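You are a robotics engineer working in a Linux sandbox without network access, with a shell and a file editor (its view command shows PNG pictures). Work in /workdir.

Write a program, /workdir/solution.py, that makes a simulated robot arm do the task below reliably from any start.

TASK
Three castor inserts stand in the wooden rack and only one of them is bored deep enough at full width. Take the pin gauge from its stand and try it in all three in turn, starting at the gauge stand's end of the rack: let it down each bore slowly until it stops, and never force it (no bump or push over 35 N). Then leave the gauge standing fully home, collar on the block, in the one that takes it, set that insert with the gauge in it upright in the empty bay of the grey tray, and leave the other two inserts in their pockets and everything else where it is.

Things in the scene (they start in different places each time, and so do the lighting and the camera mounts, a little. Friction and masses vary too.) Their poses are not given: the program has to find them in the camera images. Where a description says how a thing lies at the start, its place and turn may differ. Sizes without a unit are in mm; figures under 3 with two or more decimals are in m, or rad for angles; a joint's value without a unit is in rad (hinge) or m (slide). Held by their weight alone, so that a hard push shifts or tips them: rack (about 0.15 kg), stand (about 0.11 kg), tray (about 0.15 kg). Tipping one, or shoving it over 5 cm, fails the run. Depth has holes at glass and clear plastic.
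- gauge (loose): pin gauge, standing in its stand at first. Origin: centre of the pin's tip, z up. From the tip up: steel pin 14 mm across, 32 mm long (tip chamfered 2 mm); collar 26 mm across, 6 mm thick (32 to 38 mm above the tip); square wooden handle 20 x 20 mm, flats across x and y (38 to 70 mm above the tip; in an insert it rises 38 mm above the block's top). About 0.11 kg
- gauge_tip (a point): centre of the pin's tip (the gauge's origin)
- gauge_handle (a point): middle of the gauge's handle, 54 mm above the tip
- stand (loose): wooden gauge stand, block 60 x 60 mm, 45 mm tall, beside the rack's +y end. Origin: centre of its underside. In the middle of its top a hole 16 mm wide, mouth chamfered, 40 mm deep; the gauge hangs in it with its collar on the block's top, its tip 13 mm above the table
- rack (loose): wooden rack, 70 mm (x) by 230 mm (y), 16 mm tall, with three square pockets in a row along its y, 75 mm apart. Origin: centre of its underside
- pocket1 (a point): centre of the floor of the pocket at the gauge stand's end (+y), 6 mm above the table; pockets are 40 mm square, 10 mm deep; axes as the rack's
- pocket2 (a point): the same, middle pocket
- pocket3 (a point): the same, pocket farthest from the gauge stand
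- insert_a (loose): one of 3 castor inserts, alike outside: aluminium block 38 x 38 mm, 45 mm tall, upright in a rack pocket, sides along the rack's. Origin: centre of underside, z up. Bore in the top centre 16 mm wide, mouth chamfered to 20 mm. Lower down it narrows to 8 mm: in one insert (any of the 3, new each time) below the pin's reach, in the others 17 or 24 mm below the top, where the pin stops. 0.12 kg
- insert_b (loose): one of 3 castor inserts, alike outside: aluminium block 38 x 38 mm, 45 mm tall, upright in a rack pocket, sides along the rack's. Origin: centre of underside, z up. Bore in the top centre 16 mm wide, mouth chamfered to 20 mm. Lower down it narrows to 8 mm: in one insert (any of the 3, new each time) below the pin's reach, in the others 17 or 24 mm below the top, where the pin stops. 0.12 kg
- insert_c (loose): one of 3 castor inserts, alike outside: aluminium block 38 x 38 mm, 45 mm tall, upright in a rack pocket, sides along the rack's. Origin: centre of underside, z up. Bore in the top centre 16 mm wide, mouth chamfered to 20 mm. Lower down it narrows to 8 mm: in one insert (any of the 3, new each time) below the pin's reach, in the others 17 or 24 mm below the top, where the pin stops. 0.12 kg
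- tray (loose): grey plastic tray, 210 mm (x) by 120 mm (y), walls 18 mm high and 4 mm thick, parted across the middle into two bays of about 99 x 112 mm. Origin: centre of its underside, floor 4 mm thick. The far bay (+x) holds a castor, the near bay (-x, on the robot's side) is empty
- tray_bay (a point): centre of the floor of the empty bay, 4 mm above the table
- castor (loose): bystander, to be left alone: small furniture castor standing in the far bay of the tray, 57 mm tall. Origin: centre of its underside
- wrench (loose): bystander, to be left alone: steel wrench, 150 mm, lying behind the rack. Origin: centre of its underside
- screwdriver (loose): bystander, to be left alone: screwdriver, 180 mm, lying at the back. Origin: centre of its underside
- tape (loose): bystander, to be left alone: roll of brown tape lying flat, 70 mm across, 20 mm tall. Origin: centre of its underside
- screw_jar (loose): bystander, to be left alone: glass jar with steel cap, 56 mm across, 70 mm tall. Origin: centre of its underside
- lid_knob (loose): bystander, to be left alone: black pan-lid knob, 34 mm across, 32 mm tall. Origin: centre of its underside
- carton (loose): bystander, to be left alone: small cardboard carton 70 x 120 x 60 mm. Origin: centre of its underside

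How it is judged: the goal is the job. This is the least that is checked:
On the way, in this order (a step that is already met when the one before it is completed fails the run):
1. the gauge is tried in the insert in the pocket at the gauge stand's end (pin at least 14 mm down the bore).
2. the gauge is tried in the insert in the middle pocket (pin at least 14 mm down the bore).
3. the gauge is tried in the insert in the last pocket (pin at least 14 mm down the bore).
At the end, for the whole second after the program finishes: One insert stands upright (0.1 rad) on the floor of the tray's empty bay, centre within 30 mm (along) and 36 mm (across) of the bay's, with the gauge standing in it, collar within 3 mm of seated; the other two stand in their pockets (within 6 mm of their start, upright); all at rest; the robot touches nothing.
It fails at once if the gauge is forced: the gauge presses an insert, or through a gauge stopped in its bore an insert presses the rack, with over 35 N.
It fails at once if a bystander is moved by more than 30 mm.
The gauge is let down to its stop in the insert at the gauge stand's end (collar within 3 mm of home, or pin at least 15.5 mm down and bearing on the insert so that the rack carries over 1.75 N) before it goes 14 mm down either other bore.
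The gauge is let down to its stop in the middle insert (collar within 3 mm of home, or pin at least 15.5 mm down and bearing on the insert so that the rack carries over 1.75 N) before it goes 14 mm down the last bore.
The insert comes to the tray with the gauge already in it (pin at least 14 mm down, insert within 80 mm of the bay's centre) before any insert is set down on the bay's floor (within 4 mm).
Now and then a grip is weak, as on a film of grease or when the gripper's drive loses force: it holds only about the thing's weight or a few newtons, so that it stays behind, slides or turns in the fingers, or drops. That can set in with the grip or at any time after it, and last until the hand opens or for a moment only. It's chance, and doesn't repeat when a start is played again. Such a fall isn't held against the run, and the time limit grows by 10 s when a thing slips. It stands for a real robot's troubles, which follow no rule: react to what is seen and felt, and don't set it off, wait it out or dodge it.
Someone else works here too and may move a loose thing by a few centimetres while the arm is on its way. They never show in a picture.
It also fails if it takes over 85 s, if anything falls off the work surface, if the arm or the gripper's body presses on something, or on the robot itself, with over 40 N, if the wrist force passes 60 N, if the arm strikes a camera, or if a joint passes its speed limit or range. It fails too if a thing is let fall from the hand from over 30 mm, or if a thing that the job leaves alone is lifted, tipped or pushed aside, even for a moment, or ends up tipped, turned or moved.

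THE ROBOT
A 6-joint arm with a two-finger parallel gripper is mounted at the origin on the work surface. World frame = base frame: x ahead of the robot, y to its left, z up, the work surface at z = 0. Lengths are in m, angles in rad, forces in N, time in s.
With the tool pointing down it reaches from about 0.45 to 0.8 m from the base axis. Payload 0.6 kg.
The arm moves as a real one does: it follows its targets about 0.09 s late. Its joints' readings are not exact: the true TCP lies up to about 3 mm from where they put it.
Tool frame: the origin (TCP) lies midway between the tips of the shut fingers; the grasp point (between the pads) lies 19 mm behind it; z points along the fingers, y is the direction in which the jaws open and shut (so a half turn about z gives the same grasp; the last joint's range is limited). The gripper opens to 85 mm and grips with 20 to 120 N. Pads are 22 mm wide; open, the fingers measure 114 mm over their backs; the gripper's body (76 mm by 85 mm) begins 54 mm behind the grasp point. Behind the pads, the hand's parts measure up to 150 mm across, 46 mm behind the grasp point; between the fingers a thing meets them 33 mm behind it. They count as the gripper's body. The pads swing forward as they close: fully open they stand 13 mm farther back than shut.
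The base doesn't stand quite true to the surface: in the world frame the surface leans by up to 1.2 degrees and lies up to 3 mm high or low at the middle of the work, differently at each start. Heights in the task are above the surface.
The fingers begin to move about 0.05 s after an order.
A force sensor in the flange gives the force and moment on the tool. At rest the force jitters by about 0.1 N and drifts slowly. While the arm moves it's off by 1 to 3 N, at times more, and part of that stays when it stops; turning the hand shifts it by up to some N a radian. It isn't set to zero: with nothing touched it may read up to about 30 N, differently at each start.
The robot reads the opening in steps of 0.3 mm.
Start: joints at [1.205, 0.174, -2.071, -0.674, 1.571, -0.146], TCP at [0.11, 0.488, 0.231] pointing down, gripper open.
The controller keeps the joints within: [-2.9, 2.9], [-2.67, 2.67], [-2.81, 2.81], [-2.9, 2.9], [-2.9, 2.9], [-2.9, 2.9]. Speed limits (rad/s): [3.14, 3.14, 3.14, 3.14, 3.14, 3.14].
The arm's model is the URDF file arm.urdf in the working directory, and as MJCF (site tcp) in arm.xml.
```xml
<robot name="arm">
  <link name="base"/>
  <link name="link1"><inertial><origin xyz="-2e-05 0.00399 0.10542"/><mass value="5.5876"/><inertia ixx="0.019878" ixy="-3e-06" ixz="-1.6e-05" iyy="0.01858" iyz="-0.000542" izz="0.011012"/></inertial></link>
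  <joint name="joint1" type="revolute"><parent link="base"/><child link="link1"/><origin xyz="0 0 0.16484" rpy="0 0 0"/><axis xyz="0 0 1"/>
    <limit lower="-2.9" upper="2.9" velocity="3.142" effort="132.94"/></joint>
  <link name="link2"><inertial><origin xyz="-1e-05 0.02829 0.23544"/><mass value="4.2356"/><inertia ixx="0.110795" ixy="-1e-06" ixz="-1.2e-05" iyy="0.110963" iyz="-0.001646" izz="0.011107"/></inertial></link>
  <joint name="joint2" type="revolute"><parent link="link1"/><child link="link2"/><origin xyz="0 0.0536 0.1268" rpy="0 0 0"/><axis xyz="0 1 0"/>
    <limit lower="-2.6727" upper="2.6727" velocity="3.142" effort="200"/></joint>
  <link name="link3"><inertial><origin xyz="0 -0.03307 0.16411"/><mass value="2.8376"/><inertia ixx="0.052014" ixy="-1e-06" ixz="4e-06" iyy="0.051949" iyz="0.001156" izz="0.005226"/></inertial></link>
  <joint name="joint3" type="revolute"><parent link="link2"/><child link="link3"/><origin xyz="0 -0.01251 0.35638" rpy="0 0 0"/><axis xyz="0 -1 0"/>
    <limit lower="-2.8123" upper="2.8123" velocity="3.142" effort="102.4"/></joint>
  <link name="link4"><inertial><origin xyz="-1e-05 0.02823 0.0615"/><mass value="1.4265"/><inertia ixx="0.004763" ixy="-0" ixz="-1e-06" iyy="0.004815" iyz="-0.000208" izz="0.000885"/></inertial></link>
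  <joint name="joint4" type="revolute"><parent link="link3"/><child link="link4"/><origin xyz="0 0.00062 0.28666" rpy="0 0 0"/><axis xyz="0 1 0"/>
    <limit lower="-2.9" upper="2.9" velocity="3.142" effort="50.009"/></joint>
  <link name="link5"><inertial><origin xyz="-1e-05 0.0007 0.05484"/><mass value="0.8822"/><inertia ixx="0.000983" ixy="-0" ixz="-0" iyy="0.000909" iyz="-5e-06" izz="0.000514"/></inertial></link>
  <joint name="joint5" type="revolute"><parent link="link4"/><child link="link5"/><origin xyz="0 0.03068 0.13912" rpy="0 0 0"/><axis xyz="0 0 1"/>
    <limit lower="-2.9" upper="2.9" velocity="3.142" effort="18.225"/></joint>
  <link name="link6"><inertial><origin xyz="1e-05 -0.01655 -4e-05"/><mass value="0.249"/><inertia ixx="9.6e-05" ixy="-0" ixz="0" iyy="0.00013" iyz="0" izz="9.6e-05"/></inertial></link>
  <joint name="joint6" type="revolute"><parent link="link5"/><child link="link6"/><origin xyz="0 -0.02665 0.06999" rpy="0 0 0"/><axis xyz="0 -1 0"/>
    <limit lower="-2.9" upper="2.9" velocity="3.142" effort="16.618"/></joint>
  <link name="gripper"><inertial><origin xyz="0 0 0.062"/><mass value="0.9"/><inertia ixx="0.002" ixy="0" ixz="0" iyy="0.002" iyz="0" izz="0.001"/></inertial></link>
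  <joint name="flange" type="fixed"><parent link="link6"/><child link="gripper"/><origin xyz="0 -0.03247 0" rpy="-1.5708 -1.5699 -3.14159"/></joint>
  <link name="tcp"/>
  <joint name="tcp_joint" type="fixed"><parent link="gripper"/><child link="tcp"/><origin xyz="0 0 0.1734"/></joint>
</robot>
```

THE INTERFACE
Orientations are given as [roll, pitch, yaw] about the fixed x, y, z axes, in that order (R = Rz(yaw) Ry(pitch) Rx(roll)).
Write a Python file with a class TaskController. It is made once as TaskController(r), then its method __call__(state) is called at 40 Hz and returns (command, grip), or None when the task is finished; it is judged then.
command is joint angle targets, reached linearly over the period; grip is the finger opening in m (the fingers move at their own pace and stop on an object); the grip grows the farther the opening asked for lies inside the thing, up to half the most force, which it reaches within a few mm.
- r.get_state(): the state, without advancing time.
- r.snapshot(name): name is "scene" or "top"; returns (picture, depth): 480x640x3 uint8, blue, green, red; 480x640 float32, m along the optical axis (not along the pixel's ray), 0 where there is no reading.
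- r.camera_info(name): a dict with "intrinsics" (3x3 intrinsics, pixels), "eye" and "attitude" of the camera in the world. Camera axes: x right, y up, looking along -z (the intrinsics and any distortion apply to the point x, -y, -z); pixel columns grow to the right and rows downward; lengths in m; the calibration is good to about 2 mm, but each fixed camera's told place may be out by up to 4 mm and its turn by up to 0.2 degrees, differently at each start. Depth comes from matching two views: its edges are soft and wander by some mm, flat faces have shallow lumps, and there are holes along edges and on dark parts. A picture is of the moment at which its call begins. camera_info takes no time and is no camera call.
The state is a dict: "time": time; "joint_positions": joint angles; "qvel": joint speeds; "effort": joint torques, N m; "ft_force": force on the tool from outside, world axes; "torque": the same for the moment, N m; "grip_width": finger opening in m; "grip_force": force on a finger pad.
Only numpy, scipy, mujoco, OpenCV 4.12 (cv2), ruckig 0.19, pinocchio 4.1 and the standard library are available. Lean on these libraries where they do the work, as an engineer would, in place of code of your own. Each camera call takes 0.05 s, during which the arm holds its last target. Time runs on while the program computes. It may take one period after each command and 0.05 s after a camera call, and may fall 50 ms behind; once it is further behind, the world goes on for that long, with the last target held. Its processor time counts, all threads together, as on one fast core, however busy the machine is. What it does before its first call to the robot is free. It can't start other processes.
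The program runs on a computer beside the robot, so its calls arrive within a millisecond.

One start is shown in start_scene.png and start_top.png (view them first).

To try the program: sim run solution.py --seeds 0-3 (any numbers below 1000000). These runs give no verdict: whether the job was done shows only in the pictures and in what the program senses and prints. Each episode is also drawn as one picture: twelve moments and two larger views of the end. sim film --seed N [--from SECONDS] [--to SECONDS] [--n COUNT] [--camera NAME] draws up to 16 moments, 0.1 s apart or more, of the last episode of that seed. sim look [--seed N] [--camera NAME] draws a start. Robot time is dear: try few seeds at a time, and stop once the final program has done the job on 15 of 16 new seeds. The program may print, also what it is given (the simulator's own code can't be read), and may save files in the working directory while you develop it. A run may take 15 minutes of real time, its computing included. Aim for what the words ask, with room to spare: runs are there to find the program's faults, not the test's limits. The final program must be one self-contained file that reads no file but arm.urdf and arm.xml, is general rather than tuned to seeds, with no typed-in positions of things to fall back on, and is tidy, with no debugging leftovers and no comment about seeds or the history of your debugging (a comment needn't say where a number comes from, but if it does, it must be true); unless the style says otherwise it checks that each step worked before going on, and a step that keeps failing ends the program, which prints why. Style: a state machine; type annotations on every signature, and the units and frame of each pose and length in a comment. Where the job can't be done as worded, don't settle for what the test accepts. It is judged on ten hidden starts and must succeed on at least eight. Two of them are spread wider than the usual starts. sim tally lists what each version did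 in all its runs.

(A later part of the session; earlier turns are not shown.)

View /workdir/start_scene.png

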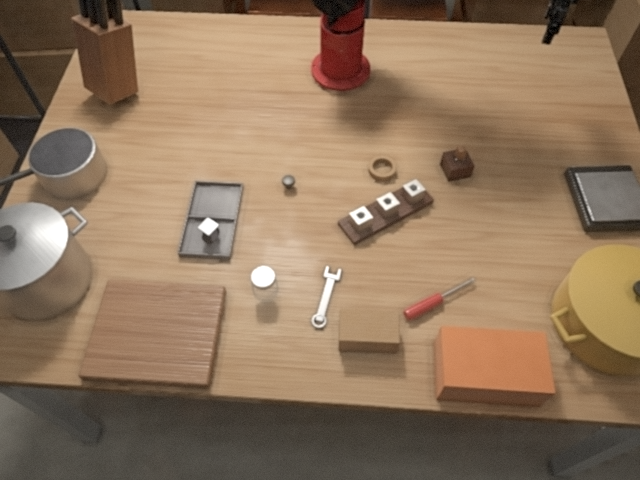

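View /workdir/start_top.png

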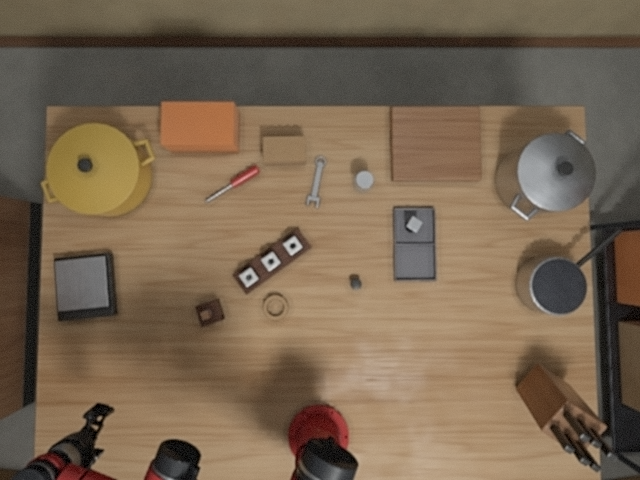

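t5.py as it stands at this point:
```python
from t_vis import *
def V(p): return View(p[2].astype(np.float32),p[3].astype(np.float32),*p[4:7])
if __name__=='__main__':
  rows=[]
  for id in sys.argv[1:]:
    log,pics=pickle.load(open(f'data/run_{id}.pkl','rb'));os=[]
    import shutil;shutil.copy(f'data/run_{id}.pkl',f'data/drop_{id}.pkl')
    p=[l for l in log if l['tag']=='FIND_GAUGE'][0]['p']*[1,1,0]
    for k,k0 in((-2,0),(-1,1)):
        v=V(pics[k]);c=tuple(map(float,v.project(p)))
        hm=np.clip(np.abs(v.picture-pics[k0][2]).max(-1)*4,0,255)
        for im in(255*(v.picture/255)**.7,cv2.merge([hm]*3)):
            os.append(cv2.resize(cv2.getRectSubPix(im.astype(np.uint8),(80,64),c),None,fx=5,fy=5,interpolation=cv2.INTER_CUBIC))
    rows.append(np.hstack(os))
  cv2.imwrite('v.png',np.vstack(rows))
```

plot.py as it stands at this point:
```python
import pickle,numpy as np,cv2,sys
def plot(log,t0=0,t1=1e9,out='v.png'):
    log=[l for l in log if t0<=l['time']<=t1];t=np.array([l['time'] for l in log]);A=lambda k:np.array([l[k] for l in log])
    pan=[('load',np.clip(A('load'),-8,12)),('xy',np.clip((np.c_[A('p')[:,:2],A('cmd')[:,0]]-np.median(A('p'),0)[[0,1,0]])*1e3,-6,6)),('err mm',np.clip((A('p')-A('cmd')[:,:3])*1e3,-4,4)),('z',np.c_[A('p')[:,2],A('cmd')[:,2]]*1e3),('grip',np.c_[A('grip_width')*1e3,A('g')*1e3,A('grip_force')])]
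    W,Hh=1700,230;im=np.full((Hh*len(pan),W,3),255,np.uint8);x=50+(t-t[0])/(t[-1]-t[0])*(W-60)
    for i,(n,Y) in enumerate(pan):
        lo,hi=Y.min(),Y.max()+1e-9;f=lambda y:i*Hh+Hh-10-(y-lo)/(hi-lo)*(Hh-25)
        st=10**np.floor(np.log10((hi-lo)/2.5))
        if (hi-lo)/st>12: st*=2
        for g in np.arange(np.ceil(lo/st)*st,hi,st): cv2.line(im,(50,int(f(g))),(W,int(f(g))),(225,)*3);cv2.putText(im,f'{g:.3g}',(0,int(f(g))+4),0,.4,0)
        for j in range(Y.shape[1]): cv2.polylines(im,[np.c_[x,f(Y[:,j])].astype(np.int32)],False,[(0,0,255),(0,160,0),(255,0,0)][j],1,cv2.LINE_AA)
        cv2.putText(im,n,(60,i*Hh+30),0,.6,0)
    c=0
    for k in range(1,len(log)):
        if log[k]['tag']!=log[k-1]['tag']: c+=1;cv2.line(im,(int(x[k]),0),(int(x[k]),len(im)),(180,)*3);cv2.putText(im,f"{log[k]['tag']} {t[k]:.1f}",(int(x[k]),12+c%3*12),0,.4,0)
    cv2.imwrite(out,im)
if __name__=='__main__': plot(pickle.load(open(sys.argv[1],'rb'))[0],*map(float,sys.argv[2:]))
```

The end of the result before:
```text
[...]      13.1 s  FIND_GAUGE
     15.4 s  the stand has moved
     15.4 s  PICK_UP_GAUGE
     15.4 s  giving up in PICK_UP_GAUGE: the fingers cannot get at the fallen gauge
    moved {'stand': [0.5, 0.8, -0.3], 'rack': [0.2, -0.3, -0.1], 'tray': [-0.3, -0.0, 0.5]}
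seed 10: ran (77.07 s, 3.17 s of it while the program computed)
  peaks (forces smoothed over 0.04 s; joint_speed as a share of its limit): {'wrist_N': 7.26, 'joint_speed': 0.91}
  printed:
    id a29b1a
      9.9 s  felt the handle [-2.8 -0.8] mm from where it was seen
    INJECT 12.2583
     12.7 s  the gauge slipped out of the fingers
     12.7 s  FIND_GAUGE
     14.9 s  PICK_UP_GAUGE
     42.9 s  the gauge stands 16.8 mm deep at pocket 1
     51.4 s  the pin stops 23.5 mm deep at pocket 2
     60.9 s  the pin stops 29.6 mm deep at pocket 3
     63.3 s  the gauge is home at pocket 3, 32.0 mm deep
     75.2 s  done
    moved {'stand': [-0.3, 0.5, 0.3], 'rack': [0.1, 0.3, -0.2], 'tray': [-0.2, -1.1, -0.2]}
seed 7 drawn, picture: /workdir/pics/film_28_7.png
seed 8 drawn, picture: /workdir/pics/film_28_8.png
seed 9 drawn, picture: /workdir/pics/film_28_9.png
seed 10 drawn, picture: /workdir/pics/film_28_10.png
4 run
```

```bash
cd /workdir; python - <<'E'
import pickle,numpy as np
np.set_printoptions(suppress=True,precision=2,linewidth=200)
for id in('b7d326','a29b1a'):
  log,_=pickle.load(open(f'data/run_{id}.pkl','rb'));last=0
  for l in log:
    if np.abs(l['qvel']).max()>2 and l['time']>last+.1: last=l['time'];print(id,round(l['time'],2),l['tag'],l['qvel'],l['joint_positions'],l['cmd'])
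E
python t5.py 353e0f 4c0b80 b7d326; cp v.png v2.png; python plot.py data/run_a29b1a.pkl 14 62
```

View /workdir/v2.png

View /workdir/v.png

```bash
cd /workdir; sim film --seed 8 --from 16 --to 44 --n 16
```

```text
b7d326 41.68 TAKE_GAUGE [ 0.01  0.07 -0.91 -2.09 -0.    1.35] [-0.43  0.51 -2.16 -0.76  2.35 -2.02] [ 0.5   0.03  0.12  1.34 -0.8 ]
b7d326 41.81 TAKE_GAUGE [ 0.15  0.5  -1.08 -3.13 -0.42  2.16] [-0.42  0.54 -2.29 -1.11  2.33 -1.79] [ 0.5   0.03  0.12  1.17 -0.7 ]
b7d326 41.93 TAKE_GAUGE [ 0.37  0.57 -0.59 -2.49 -0.91  2.22] [-0.39  0.62 -2.4  -1.47  2.24 -1.51] [ 0.5   0.03  0.12  0.99 -0.59]
b7d326 42.06 TAKE_GAUGE [ 0.5   0.24 -0.2  -1.24 -1.16  2.03] [-0.34  0.67 -2.44 -1.71  2.11 -1.25] [ 0.5   0.03  0.12  0.81 -0.48]
a29b1a 39.62 TAKE_GAUGE [-0.02 -0.1  -1.15 -2.27  0.08 -1.55] [ 0.45  0.68 -1.77 -0.57  0.79  1.98] [ 0.54  0.16  0.12 -1.29 -0.78]
a29b1a 39.74 TAKE_GAUGE [-0.16  0.09 -1.2  -2.83  0.53 -2.16] [ 0.44  0.68 -1.93 -0.91  0.83  1.74] [ 0.54  0.16  0.12 -1.11 -0.68]
a29b1a 39.87 TAKE_GAUGE [-0.33  0.13 -0.76 -2.08  0.97 -2.1 ] [ 0.41  0.7  -2.05 -1.22  0.93  1.47] [ 0.54  0.16  0.12 -0.94 -0.57]
```

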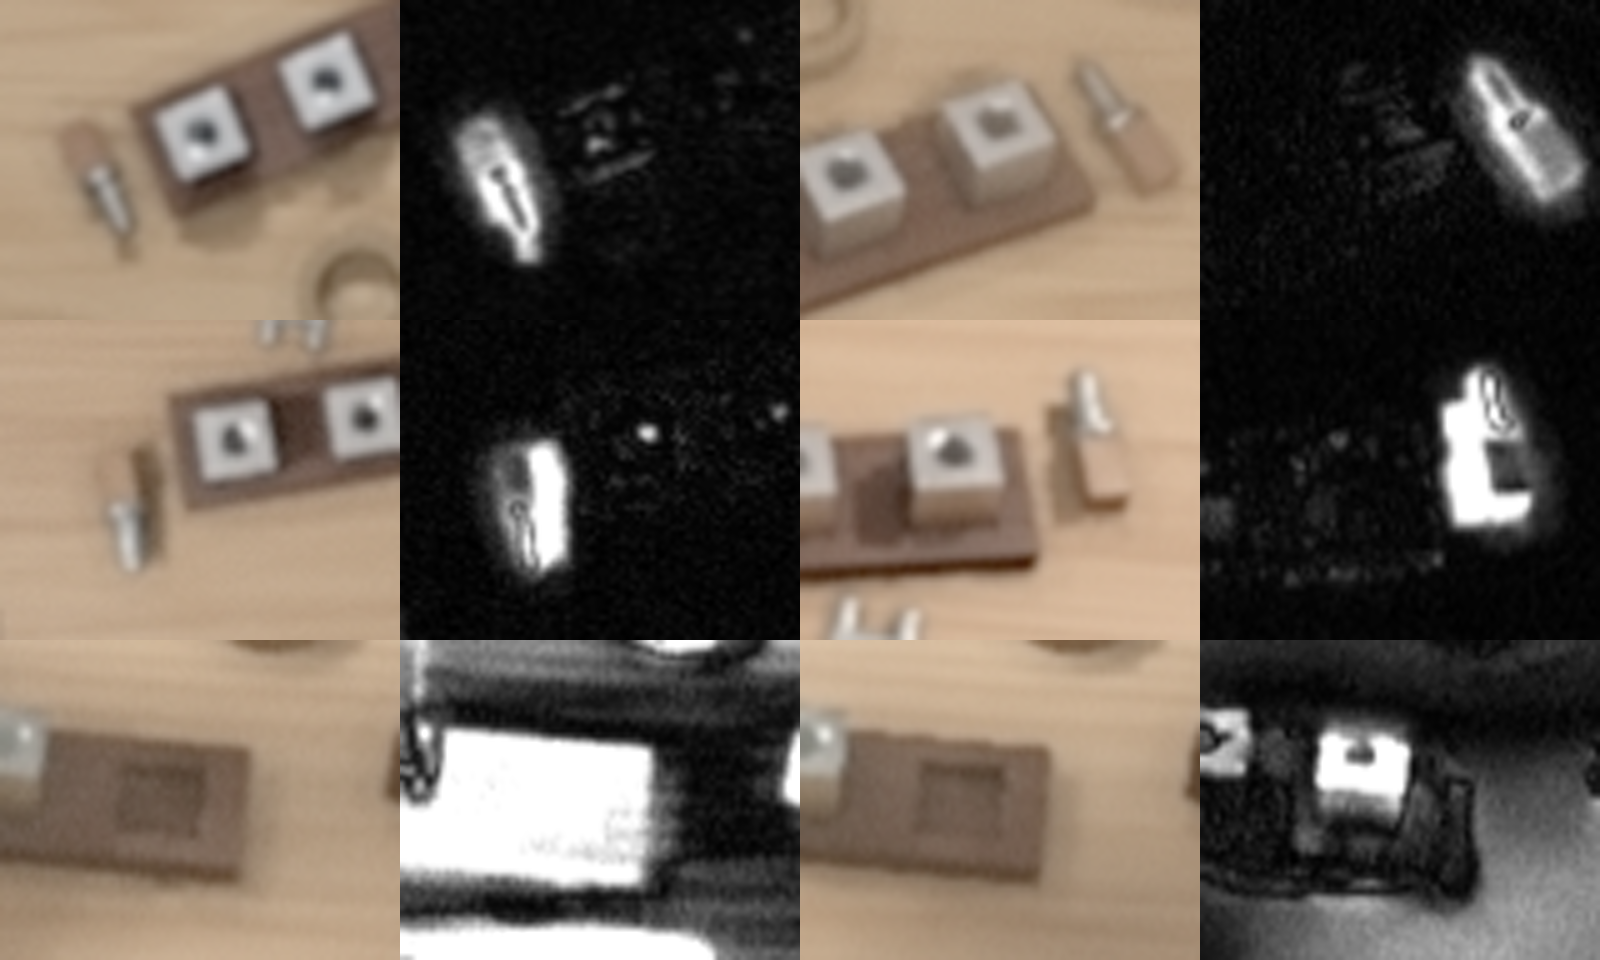

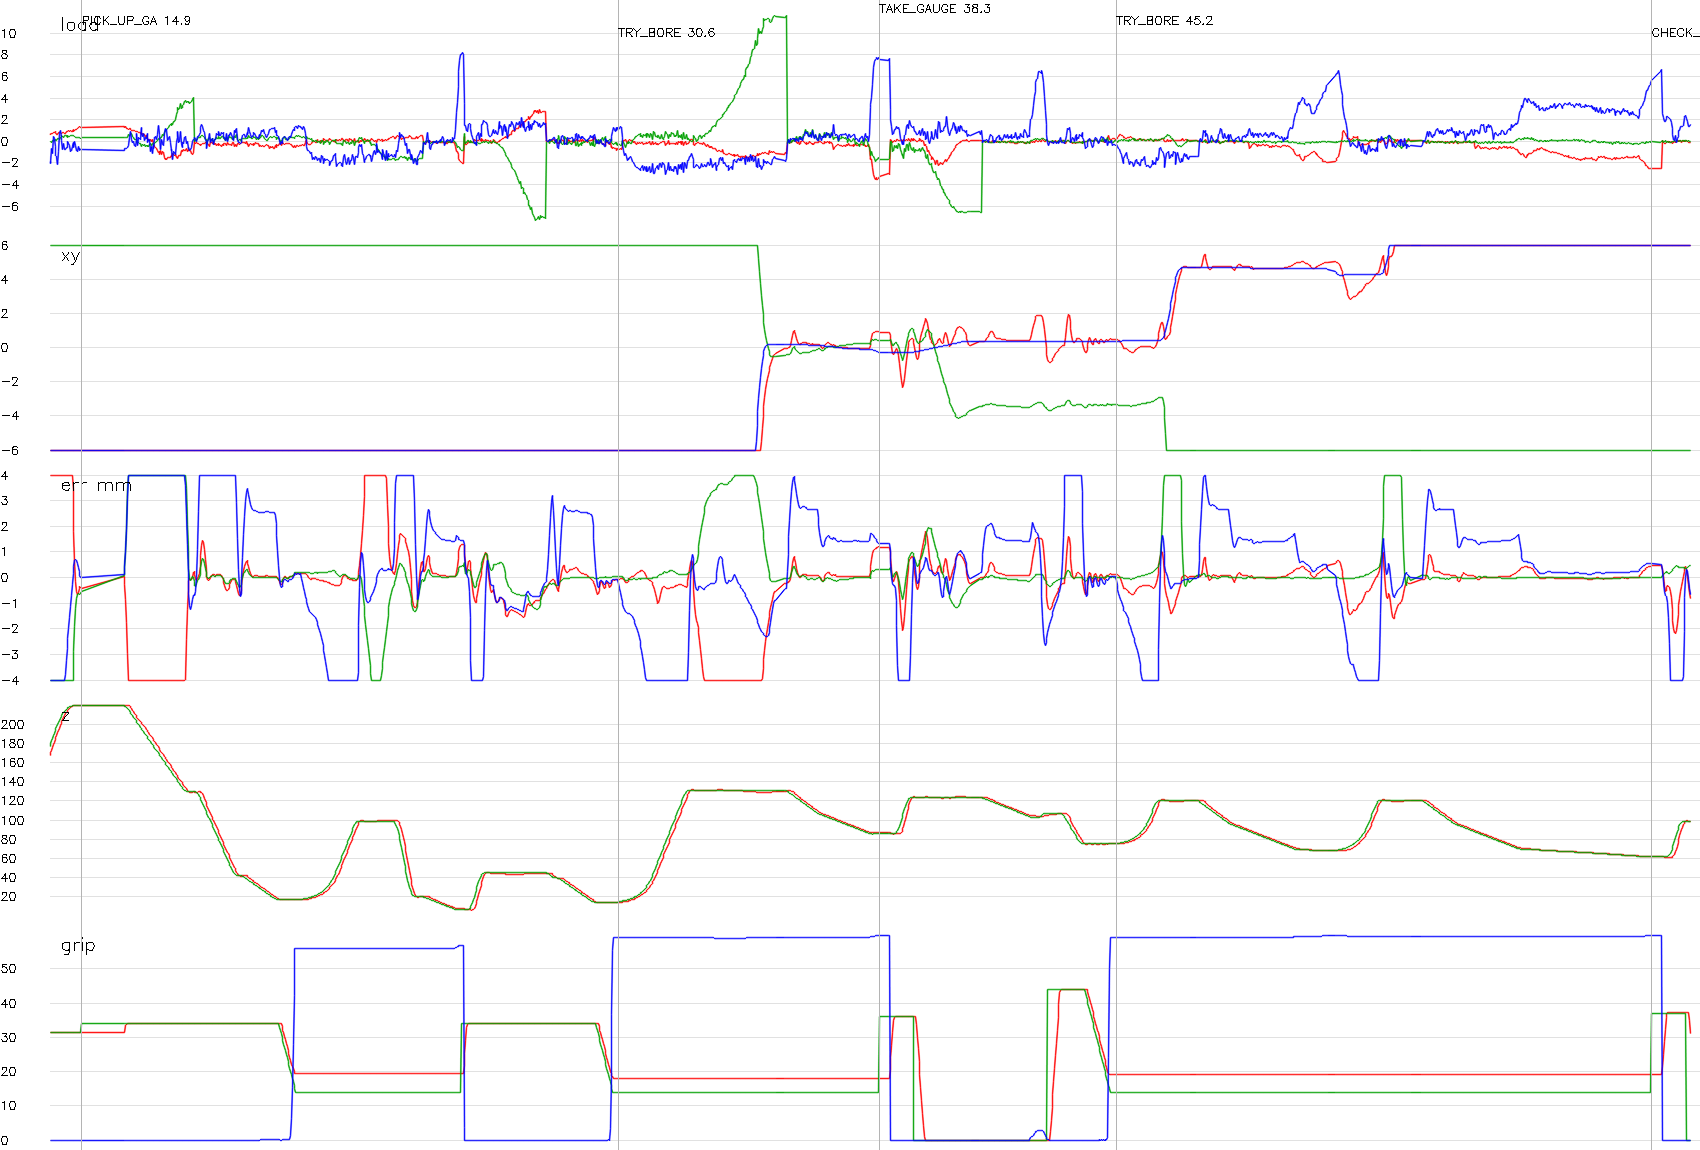

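```text
picture: /workdir/pics/part_0_8.png
```

View /workdir/pics/part_0_8.png

```bash
cd /workdir; python plot.py data/run_b7d326.pkl 17 32
```

View /workdir/v.png

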